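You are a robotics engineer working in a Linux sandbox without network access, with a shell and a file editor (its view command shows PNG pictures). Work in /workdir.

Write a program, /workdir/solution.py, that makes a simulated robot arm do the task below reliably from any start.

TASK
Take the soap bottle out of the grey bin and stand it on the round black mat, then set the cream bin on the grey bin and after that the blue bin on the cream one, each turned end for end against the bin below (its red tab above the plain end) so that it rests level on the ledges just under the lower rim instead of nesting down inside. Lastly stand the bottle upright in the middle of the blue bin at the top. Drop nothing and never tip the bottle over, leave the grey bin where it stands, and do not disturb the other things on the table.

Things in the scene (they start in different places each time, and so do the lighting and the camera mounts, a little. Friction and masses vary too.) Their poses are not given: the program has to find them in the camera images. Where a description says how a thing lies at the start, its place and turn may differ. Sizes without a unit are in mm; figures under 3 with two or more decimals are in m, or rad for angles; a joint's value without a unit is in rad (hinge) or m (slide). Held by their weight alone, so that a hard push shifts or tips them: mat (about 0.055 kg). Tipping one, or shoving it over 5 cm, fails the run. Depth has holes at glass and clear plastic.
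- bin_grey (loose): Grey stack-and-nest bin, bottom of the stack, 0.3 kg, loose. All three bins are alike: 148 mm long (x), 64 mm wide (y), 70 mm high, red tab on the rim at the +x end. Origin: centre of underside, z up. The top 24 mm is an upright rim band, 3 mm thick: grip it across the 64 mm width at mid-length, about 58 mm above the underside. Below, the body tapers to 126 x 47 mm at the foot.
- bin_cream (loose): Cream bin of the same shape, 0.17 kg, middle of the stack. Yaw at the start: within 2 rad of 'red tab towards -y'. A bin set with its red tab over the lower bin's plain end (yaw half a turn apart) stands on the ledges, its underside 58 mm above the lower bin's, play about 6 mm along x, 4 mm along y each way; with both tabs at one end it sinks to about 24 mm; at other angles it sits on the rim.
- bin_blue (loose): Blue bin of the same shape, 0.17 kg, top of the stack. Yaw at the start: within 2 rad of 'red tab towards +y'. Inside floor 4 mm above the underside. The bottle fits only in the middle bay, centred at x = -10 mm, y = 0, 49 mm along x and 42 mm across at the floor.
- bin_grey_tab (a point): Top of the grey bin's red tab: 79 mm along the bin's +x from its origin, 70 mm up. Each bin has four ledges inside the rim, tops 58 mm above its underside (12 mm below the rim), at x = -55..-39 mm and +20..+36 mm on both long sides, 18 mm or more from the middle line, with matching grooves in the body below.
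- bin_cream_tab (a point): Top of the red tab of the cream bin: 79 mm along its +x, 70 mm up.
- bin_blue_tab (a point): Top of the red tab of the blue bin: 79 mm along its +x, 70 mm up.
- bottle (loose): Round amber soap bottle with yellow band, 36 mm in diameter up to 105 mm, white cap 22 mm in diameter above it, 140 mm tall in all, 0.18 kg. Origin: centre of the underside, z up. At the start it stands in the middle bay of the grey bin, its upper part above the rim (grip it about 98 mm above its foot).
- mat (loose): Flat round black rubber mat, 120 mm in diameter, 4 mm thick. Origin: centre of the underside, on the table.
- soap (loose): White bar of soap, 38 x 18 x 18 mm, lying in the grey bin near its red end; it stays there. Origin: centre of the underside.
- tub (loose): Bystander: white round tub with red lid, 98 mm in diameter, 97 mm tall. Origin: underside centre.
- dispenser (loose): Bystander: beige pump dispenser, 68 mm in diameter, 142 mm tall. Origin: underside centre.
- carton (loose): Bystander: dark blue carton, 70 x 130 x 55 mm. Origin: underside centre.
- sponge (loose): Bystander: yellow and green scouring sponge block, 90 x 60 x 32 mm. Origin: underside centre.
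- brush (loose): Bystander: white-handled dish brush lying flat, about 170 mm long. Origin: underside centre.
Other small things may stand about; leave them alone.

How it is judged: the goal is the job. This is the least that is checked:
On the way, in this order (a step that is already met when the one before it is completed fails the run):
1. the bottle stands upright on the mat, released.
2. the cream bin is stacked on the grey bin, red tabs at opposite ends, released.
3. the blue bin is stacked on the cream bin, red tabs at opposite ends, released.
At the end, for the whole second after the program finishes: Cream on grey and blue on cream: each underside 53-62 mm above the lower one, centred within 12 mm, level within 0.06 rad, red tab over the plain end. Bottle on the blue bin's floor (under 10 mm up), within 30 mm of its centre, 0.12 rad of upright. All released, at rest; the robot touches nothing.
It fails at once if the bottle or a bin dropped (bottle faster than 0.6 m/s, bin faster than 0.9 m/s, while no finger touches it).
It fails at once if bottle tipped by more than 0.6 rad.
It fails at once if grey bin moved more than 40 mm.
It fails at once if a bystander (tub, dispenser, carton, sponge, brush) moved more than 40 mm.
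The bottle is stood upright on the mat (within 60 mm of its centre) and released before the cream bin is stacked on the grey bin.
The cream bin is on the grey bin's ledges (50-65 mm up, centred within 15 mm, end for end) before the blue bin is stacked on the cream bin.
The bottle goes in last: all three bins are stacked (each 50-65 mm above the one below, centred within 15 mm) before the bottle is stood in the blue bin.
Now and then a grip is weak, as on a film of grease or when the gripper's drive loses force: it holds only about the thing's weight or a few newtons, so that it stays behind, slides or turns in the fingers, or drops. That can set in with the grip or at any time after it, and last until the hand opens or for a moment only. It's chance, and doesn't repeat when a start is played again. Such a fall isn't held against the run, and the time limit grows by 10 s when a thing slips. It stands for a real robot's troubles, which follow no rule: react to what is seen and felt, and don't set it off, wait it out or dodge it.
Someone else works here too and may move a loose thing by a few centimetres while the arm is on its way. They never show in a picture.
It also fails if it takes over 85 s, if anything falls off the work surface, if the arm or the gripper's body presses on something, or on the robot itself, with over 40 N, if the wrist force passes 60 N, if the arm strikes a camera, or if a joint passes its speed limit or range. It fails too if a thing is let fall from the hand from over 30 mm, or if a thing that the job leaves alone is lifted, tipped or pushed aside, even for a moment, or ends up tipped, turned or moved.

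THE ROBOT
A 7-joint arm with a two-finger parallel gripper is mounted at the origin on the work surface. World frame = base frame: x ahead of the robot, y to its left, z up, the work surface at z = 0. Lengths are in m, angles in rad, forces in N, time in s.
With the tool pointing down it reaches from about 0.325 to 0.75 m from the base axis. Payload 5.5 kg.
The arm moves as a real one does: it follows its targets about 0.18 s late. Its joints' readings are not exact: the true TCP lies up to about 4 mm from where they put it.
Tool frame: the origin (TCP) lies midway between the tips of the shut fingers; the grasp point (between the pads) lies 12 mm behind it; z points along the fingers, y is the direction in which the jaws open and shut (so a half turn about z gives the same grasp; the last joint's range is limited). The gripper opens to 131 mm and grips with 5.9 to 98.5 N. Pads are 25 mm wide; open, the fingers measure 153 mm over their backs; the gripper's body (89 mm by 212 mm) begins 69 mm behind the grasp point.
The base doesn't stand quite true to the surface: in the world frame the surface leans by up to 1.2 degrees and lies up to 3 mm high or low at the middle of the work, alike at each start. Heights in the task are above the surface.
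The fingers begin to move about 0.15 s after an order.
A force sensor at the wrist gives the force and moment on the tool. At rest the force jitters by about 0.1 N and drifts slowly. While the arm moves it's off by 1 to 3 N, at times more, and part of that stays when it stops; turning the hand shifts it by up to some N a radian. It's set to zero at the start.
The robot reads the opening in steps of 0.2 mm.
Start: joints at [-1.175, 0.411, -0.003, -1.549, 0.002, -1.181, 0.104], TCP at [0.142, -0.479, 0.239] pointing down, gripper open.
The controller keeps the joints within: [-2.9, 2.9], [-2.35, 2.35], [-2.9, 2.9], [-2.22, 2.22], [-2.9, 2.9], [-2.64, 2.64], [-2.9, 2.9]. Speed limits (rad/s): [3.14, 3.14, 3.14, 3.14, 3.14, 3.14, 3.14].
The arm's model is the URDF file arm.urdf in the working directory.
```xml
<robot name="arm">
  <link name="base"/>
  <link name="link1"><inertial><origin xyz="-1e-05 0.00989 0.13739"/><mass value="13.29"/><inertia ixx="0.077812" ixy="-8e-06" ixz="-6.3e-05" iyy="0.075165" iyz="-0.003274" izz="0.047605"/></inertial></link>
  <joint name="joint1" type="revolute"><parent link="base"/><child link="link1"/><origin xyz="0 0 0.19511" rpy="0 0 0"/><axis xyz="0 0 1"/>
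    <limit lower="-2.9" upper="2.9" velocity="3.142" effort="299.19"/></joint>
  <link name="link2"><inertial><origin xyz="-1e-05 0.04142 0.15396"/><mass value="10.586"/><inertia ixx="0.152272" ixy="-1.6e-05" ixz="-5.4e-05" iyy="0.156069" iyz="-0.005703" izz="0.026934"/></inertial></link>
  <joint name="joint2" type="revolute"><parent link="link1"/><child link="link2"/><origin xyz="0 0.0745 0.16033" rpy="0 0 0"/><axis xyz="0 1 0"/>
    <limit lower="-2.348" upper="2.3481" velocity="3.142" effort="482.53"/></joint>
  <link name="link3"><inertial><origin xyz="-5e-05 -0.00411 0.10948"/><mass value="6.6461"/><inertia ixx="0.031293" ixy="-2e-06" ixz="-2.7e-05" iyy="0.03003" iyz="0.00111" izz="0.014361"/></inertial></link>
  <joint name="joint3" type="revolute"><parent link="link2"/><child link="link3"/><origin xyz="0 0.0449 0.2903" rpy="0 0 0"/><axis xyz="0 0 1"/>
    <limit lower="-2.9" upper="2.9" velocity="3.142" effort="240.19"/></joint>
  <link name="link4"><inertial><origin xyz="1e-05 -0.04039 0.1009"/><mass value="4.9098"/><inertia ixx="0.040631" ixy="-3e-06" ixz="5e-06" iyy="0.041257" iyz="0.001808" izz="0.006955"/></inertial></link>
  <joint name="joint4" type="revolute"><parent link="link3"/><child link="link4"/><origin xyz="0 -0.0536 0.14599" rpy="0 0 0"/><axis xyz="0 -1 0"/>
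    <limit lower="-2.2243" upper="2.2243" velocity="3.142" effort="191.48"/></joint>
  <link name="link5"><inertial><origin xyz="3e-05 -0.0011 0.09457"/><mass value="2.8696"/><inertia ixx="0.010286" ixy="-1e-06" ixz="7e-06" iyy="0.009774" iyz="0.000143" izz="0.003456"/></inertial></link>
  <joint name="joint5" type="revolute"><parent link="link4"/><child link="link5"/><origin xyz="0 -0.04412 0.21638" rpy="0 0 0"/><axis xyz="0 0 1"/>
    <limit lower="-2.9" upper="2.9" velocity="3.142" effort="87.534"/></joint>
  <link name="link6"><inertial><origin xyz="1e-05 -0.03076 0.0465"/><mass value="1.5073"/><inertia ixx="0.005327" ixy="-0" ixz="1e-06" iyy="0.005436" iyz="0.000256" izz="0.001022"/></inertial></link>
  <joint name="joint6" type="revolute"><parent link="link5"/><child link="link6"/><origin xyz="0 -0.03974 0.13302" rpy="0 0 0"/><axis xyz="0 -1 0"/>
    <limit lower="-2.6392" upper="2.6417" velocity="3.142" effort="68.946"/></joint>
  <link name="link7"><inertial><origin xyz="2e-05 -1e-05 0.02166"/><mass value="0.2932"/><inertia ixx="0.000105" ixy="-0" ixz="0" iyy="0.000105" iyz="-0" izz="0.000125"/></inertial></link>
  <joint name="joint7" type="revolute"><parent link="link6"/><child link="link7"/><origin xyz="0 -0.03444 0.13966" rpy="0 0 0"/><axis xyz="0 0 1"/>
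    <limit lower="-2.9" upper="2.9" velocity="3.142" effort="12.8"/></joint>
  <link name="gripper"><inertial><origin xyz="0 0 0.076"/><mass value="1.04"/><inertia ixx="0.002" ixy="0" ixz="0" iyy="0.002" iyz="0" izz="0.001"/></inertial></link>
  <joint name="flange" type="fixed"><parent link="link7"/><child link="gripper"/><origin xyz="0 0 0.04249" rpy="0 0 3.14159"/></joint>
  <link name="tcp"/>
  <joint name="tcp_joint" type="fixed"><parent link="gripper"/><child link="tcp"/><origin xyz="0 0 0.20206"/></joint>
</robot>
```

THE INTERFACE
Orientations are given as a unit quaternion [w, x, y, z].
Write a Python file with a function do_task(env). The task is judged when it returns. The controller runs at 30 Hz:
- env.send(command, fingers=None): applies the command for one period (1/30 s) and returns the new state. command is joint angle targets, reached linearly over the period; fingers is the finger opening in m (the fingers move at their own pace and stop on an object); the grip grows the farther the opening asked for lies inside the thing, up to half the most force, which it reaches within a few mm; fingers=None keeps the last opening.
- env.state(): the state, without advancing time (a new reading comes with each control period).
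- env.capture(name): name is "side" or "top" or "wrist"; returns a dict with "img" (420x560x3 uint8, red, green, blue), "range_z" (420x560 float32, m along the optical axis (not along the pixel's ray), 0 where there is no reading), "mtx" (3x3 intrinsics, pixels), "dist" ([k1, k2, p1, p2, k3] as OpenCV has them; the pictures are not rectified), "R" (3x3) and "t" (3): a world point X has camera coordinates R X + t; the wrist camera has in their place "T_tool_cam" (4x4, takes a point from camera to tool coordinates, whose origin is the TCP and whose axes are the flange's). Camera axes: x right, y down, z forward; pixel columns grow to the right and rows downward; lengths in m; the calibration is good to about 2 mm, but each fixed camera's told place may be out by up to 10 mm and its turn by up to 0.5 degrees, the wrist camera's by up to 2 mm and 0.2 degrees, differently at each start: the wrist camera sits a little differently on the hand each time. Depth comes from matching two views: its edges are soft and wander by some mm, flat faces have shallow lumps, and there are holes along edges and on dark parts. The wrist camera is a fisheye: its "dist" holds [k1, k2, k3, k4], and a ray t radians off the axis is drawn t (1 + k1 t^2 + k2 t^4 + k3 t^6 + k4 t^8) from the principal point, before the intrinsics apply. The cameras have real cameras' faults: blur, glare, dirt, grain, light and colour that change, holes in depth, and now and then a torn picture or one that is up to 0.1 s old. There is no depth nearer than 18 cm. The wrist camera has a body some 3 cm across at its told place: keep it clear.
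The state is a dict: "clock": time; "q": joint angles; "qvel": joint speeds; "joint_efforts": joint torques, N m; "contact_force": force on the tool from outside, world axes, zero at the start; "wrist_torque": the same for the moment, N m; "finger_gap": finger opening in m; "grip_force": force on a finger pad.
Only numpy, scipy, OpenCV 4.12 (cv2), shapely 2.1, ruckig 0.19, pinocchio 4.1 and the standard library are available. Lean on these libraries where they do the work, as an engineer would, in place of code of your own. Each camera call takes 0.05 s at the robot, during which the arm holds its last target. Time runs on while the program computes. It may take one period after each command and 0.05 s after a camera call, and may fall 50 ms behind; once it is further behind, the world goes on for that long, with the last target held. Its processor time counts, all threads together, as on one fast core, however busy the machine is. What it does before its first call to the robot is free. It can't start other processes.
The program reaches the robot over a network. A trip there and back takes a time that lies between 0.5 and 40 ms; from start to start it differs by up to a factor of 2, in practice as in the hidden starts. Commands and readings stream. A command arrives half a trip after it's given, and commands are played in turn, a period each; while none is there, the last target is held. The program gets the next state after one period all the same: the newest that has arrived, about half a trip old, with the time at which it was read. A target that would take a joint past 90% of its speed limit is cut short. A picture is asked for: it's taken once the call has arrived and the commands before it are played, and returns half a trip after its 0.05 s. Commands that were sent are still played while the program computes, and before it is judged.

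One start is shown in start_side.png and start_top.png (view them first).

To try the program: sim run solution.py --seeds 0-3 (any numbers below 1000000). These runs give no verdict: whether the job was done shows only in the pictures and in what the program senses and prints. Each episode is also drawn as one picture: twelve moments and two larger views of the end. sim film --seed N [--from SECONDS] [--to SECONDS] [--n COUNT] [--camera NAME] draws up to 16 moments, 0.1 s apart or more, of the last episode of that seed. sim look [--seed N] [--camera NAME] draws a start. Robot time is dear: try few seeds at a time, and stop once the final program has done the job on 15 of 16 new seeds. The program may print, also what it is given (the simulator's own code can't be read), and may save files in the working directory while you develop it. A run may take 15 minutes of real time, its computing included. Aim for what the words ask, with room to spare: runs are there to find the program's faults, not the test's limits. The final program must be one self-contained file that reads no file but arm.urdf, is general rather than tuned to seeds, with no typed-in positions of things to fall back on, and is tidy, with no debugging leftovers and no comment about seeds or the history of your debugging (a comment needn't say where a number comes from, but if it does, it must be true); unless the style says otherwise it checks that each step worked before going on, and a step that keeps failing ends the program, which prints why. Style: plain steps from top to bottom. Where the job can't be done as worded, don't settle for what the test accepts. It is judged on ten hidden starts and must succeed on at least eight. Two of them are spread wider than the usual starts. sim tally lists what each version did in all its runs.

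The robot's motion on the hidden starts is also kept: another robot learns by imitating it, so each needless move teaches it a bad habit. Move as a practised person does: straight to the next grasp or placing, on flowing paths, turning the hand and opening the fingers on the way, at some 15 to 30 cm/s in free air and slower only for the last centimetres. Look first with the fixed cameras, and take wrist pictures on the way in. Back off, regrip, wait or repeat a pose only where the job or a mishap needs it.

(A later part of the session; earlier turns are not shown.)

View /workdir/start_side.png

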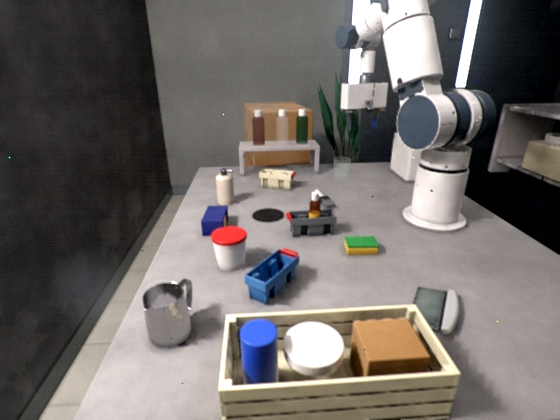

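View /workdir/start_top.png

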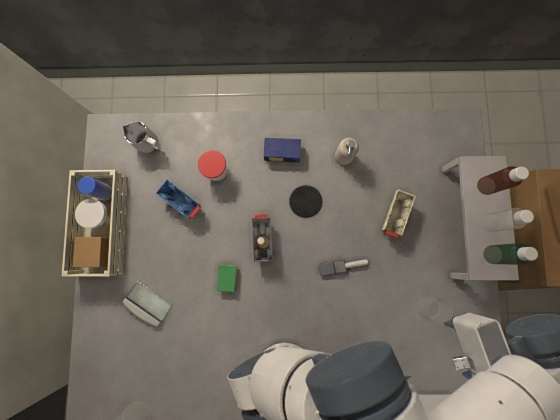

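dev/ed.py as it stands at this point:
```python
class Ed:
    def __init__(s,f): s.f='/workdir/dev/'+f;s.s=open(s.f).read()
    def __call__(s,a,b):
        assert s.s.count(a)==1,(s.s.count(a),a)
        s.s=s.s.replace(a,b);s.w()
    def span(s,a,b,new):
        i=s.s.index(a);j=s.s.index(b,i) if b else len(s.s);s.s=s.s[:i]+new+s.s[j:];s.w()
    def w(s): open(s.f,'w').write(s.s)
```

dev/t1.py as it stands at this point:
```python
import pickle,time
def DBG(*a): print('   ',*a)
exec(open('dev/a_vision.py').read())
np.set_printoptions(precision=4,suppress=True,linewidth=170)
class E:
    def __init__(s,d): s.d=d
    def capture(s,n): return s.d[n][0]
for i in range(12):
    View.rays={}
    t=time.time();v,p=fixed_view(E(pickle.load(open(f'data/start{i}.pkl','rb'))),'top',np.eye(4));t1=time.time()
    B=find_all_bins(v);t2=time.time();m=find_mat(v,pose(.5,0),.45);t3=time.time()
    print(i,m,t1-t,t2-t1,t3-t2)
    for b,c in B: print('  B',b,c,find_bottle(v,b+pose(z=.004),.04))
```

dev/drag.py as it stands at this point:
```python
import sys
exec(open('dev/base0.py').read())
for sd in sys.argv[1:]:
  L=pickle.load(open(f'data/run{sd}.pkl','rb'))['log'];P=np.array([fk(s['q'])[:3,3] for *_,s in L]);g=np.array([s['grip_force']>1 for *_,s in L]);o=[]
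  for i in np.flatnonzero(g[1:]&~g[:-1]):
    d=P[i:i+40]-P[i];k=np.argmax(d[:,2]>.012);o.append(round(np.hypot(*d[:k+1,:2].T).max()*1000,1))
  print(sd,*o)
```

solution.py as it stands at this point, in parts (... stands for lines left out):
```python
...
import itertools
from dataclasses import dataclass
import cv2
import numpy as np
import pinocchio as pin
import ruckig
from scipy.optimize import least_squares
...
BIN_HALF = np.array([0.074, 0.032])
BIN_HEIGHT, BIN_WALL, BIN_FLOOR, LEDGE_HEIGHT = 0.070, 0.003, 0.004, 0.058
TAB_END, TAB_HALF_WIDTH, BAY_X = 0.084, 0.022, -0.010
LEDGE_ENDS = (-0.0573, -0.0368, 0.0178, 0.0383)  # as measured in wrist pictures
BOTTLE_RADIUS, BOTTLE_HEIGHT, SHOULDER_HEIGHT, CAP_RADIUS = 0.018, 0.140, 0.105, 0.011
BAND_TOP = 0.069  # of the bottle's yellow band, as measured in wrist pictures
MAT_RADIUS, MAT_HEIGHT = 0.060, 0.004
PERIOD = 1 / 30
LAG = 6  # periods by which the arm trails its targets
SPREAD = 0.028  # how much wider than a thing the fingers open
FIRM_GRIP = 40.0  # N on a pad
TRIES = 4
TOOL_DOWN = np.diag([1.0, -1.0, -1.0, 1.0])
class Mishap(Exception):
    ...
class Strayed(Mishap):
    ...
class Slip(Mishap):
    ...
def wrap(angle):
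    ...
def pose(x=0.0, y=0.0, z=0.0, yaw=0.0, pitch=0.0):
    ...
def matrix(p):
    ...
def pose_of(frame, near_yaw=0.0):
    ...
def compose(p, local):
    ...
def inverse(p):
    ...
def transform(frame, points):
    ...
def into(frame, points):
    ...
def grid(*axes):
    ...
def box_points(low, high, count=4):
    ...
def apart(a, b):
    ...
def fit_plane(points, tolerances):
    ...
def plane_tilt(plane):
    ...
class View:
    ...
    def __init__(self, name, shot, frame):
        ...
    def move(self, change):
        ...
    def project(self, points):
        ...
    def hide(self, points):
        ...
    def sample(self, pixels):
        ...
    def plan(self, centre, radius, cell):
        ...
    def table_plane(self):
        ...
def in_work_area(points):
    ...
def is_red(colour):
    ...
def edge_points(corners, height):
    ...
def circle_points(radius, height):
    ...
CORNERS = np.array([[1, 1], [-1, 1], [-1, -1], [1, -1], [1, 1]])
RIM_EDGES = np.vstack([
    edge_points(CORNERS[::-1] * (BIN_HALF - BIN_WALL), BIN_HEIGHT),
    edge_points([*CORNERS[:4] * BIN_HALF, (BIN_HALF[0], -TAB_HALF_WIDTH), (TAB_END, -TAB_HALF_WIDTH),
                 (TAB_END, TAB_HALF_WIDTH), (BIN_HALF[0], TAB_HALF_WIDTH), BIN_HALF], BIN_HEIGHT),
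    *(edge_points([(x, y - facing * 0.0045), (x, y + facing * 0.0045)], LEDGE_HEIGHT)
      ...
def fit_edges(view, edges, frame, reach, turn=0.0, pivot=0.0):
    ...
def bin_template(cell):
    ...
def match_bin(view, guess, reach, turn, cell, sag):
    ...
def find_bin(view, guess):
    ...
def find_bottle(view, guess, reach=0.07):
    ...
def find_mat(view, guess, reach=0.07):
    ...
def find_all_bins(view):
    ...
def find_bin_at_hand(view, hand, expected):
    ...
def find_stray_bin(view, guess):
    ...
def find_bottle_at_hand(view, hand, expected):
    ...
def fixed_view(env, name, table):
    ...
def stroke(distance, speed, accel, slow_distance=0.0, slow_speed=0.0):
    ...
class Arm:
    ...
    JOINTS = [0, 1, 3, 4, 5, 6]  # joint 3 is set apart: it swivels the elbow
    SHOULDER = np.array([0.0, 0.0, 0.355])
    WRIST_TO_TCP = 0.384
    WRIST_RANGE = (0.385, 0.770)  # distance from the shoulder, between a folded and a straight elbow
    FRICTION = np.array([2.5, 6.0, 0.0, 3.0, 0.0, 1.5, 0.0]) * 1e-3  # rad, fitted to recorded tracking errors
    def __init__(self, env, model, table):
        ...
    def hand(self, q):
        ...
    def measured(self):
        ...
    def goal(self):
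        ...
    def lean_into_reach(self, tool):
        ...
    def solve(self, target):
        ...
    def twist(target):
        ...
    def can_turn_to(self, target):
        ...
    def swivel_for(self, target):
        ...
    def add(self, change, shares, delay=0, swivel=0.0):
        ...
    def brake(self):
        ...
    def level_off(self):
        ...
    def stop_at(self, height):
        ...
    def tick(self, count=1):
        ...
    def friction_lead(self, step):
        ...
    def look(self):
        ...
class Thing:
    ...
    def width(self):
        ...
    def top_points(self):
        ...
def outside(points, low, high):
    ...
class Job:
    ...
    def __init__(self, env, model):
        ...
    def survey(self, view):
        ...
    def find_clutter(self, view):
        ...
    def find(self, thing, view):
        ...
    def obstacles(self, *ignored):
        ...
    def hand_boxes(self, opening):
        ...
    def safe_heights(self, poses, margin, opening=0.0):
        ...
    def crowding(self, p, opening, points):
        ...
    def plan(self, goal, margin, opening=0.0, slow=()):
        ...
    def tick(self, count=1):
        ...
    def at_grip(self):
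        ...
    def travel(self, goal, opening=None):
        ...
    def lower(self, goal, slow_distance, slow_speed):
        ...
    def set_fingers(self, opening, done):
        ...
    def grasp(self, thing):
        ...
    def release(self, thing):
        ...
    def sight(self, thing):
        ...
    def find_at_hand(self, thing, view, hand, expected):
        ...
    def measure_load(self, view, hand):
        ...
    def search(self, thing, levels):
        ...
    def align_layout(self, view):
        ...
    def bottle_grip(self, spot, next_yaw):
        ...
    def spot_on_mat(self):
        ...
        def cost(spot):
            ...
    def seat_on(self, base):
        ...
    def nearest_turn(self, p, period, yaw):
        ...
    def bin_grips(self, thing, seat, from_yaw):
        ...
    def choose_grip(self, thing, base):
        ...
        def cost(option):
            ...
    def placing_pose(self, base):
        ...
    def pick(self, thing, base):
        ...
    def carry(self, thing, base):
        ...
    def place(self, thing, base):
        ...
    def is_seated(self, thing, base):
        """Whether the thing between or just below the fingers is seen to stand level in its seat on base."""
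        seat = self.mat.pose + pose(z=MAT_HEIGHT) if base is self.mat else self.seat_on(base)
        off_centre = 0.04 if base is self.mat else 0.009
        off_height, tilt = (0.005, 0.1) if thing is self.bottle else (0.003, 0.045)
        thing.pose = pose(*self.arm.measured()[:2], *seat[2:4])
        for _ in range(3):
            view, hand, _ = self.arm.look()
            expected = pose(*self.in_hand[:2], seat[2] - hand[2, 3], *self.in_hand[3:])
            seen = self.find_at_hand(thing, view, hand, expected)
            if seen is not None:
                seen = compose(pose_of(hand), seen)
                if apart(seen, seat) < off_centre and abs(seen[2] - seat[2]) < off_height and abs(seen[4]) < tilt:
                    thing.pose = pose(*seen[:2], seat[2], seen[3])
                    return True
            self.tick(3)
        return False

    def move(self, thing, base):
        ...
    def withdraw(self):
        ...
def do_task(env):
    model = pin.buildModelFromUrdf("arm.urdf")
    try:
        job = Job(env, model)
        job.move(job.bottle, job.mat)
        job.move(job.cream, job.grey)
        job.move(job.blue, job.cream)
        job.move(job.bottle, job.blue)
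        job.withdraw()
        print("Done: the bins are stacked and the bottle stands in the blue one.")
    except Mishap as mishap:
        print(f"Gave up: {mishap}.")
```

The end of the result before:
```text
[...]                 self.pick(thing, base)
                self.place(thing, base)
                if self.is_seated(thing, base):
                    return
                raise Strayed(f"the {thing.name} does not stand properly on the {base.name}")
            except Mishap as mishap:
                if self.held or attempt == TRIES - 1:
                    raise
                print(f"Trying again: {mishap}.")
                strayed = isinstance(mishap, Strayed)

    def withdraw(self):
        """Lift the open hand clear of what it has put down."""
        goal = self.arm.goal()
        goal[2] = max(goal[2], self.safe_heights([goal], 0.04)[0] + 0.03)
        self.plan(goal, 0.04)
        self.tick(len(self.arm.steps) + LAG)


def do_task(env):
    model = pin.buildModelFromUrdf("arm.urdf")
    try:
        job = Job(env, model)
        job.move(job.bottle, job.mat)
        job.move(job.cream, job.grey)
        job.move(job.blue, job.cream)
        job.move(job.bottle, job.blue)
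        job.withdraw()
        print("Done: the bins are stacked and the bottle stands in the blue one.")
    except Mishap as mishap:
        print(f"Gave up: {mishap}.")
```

```bash
cd /workdir; PYTHONPATH=dev python3 - <<'E'
from ed import Ed
R=Ed('c_task.py')
R('''            expected = pose(*self.in_hand[:2], seat''','''            if base is self.mat and (mat := find_mat(view, self.mat.pose)) is not None:
                self.mat.pose, seat[:2] = mat, mat[:2]
            expected = pose(*self.in_hand[:2], seat''')
R('''        job = Job(env, model)
        job.move(job.bottle, job.mat)
        job.move(job.cream, job.grey)
        job.move(job.blue, job.cream)
        job.move(job.bottle, job.blue)
''','''        # Look at the table with the fixed cameras.
        job = Job(env, model)

        # Take the bottle out of the grey bin and stand it on the mat.
        job.move(job.bottle, job.mat)

        # Stack the bins, each end for end against the one below.
        job.move(job.cream, job.grey)
        job.move(job.blue, job.cream)

        # Stand the bottle in the top bin and lift the hand clear.
        job.move(job.bottle, job.blue)
''')
E
cat > dev/t9.py <<'E'
import pickle
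def DBG(*a,**k): S.append(a[1])
exec(open('dev/a_vision.py').read());S=[];D=[]
for sd in range(2,33):
    R=pickle.load(open(f'data/run{sd}.pkl','rb'))
    for t,tag,i,fr,n,f,hand,held,ih in R['ov']:
        if n=='mat':m=f
        if tag=='after':
            v=View('wrist',R['caps'][i][1],fr);v.hide(transform(hand, box_points([-0.06, -0.106, 0.081], [0.023, 0.106, 0.081], 6)));g=find_mat(v,m);D.append(None if g is None else round(apart(g,m)*1000));break
print(D,min(S))
E
python3 dev/t9.py && cat dev/a_vision.py dev/b_arm.py dev/c_task.py | grep -v 'DBG(' > solution.py && sim run solution.py --seeds 100-107
```

```text
[0, 4, 4, 0, 0, 0, 0, 0, 4, 0, 4, 4, 0, 4, 4, 4, 0, 4, 0, 0, 0, 0, 4, 0, 0, 0, 0, 6, 4, 4, 4] 0.3969840407371521
seed 100: ran (39.0 s, 0.46 s of it while the program computed)
  peaks (forces smoothed over 0.04 s; joint_speed as a share of its limit): {'wrist_N': 4.64, 'joint_speed': 0.66}
  printed:
    Done: the bins are stacked and the bottle stands in the blue one.
seed 101: ran (38.93 s, 0.57 s of it while the program computed)
  peaks (forces smoothed over 0.04 s; joint_speed as a share of its limit): {'wrist_N': 11.73, 'joint_speed': 0.61}
  printed:
    Done: the bins are stacked and the bottle stands in the blue one.
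seed 102: ran (39.07 s, 0.45 s of it while the program computed)
  peaks (forces smoothed over 0.04 s; joint_speed as a share of its limit): {'wrist_N': 15.26, 'joint_speed': 0.64}; upsets: ['mat was moved 26 mm at 7.3 s']
  printed:
    Done: the bins are stacked and the bottle stands in the blue one.
seed 103: ran (38.84 s, 0.71 s of it while the program computed)
  peaks (forces smoothed over 0.04 s; joint_speed as a share of its limit): {'wrist_N': 11.52, 'joint_speed': 0.38}; upsets: ['mat was moved 18 mm at 3.5 s']
  printed:
    Done: the bins are stacked and the bottle stands in the blue one.
seed 104: ran (37.65 s, 0.57 s of it while the program computed)
  peaks (forces smoothed over 0.04 s; joint_speed as a share of its limit): {'wrist_N': 7.97, 'joint_speed': 0.59}
  printed:
    Done: the bins are stacked and the bottle stands in the blue one.
seed 105: ran (38.95 s, 0.57 s of it while the program computed)
  peaks (forces smoothed over 0.04 s; joint_speed as a share of its limit): {'wrist_N': 5.7, 'joint_speed': 0.47}; upsets: ['mat was moved 29 mm at 4.9 s']
  printed:
    Slip: the grip on the blue bin gave way.
    Done: the bins are stacked and the bottle stands in the blue one.
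seed 106: ran (37.23 s, 0.42 s of it while the program computed)
  peaks (forces smoothed over 0.04 s; joint_speed as a share of its limit): {'wrist_N': 19.81, 'joint_speed': 0.64}
  printed:
    Done: the bins are stacked and the bottle stands in the blue one.
seed 107: ran (37.28 s, 0.38 s of it while the program computed)
  peaks (forces smoothed over 0.04 s; joint_speed as a share of its limit): {'wrist_N': 6.12, 'joint_speed': 0.42}
  printed:
    Done: the bins are stacked and the bottle stands in the blue one.
seed 100 drawn, picture: /workdir/pics/film_57_100.png
seed 101 drawn, picture: /workdir/pics/film_57_101.png
seed 102 drawn, picture: /workdir/pics/film_57_102.png
seed 103 drawn, picture: /workdir/pics/film_57_103.png
seed 104 drawn, picture: /workdir/pics/film_57_104.png
seed 105 drawn, picture: /workdir/pics/film_57_105.png
seed 106 drawn, picture: /workdir/pics/film_57_106.png
seed 107 drawn, picture: /workdir/pics/film_57_107.png
8 run
```

```bash
cd /workdir; sim run solution.py --seeds 108-115 | grep -v -e drawn -e printed; sim tally | tail -2; python3 - <<'E'
import cv2,glob,numpy as np
O=[]
for s in range(100,116):
    i=cv2.imread(glob.glob(f'pics/film_*_{s}.png')[0])
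    a=np.hstack([i[700:1000,200:440],cv2.resize(i[505:605,1010:1090],(240,300),interpolation=cv2.INTER_CUBIC)]);cv2.putText(a,str(s),(5,20),0,.6,(0,255,255),2);O.append(a)
cv2.imwrite('m.png',np.vstack([np.hstack(O[i:i+4]) for i in range(0,16,4)]))
E
```

View /workdir/m.png

```text
seed 108: ran (38.95 s, 0.46 s of it while the program computed)
  peaks (forces smoothed over 0.04 s; joint_speed as a share of its limit): {'wrist_N': 17.33, 'joint_speed': 0.42}; upsets: ['mat was moved 27 mm at 4.2 s']
    Slip: the grip on the bottle gave way.
    Done: the bins are stacked and the bottle stands in the blue one.
seed 109: ran (36.49 s, 0.63 s of it while the program computed)
  peaks (forces smoothed over 0.04 s; joint_speed as a share of its limit): {'wrist_N': 10.5, 'joint_speed': 0.55}
    Done: the bins are stacked and the bottle stands in the blue one.
seed 110: ran (37.78 s, 0.47 s of it while the program computed)
  peaks (forces smoothed over 0.04 s; joint_speed as a share of its limit): {'wrist_N': 9.84, 'joint_speed': 0.4}
    Done: the bins are stacked and the bottle stands in the blue one.
seed 111: ran (37.46 s, 0.54 s of it while the program computed)
  peaks (forces smoothed over 0.04 s; joint_speed as a share of its limit): {'wrist_N': 12.5, 'joint_speed': 0.61}
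    Slip: the grip on the cream bin gave way.
    Done: the bins are stacked and the bottle stands in the blue one.
seed 112: ran (37.78 s, 0.48 s of it while the program computed)
  peaks (forces smoothed over 0.04 s; joint_speed as a share of its limit): {'wrist_N': 5.87, 'joint_speed': 0.6}
    Done: the bins are stacked and the bottle stands in the blue one.
seed 113: ran (36.28 s, 0.61 s of it while the program computed)
  peaks (forces smoothed over 0.04 s; joint_speed as a share of its limit): {'wrist_N': 7.09, 'joint_speed': 0.66}
    Done: the bins are stacked and the bottle stands in the blue one.
seed 114: ran (37.79 s, 0.44 s of it while the program computed)
  peaks (forces smoothed over 0.04 s; joint_speed as a share of its limit): {'wrist_N': 11.49, 'joint_speed': 0.56}
    Done: the bins are stacked and the bottle stands in the blue one.
seed 115: ran (37.69 s, 0.62 s of it while the program computed)
  peaks (forces smoothed over 0.04 s; joint_speed as a share of its limit): {'wrist_N': 7.35, 'joint_speed': 0.38}
    Done: the bins are stacked and the bottle stands in the blue one.
8 run
version 8, dev/run.py: 3 runs, on seeds 30-32; peak wrist force 14 N, highest fall 80 mm, largest shift of a thing to be left alone 1 mm
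version 9, solution.py as it stands: 16 runs, on seeds 100-115; peak wrist force 20 N, highest fall 0 mm, largest shift of a thing to be left alone 0 mm
```

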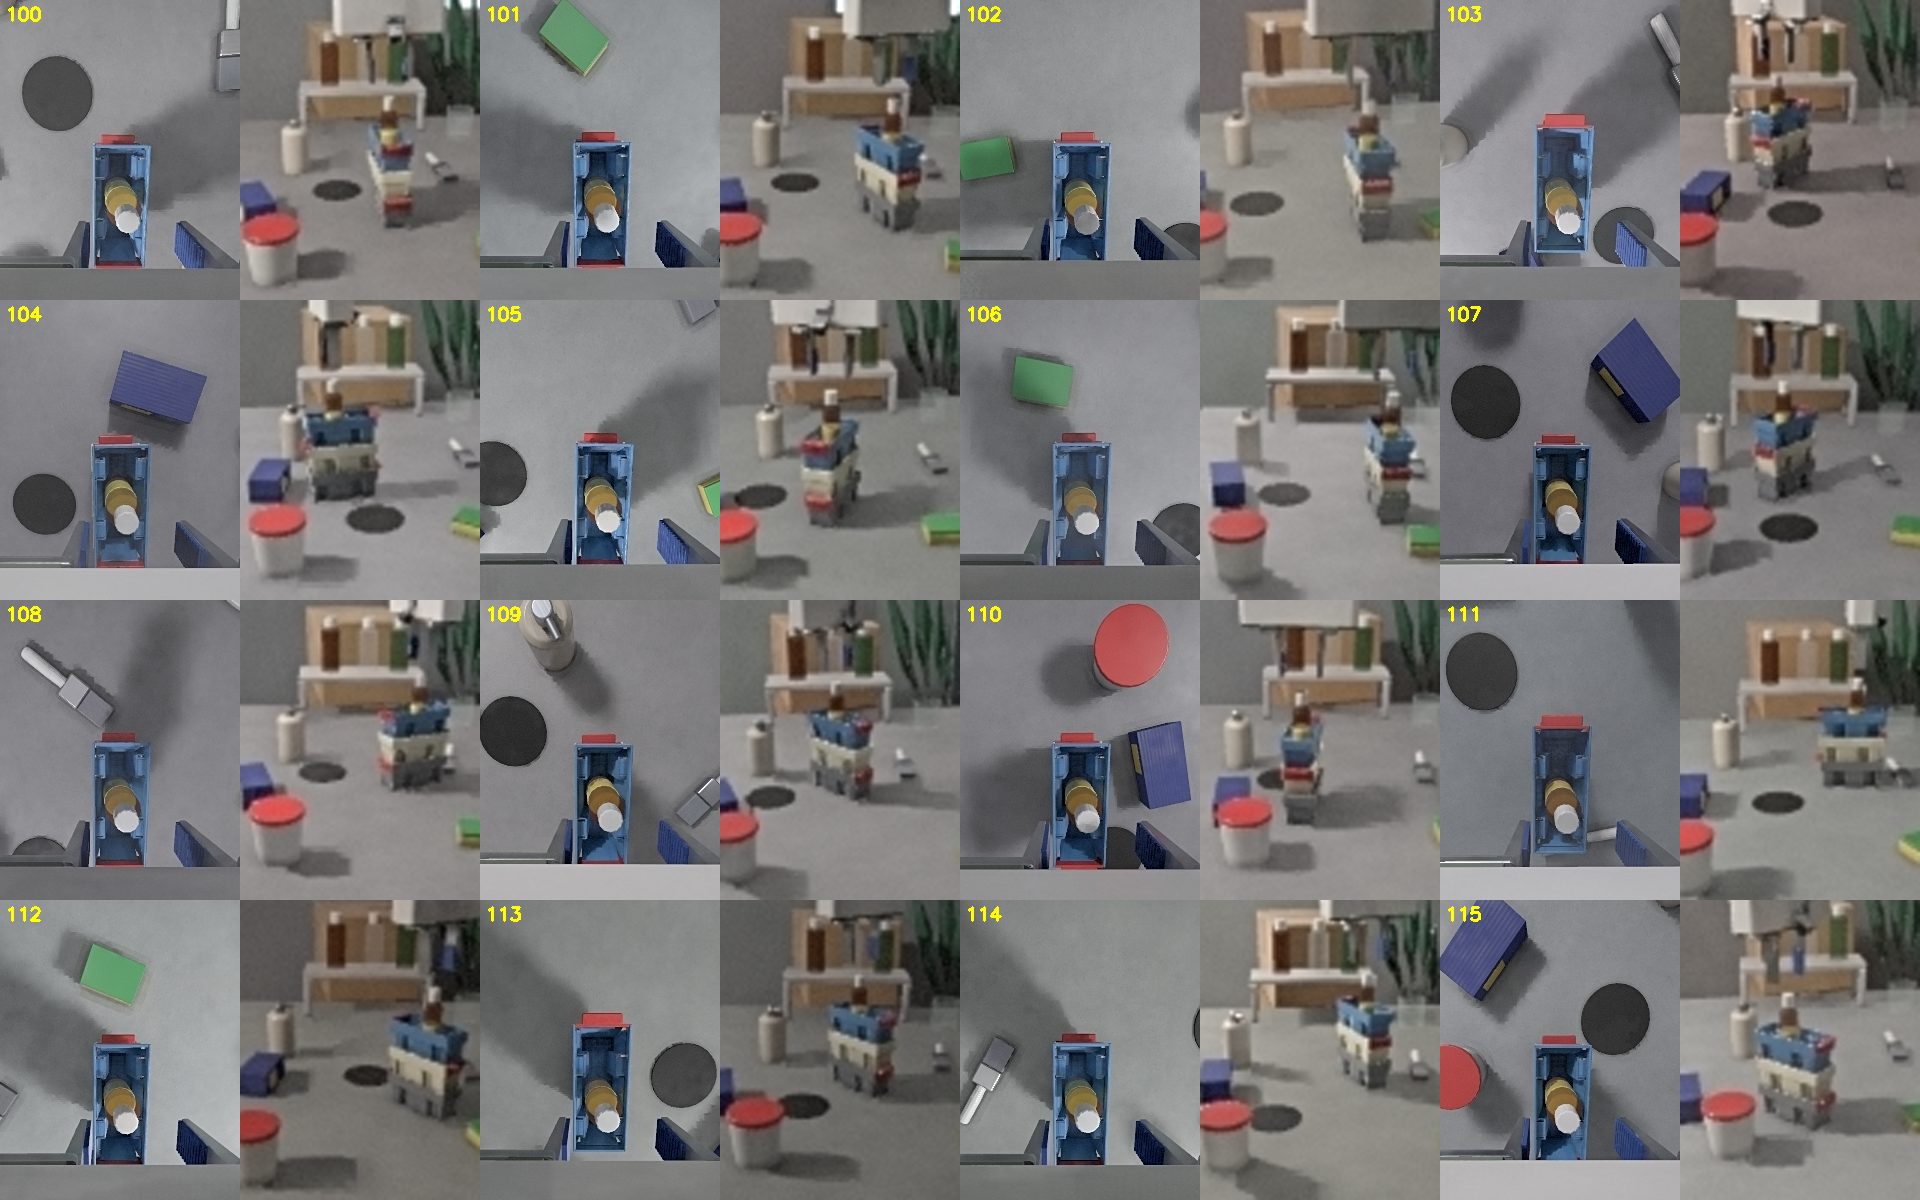

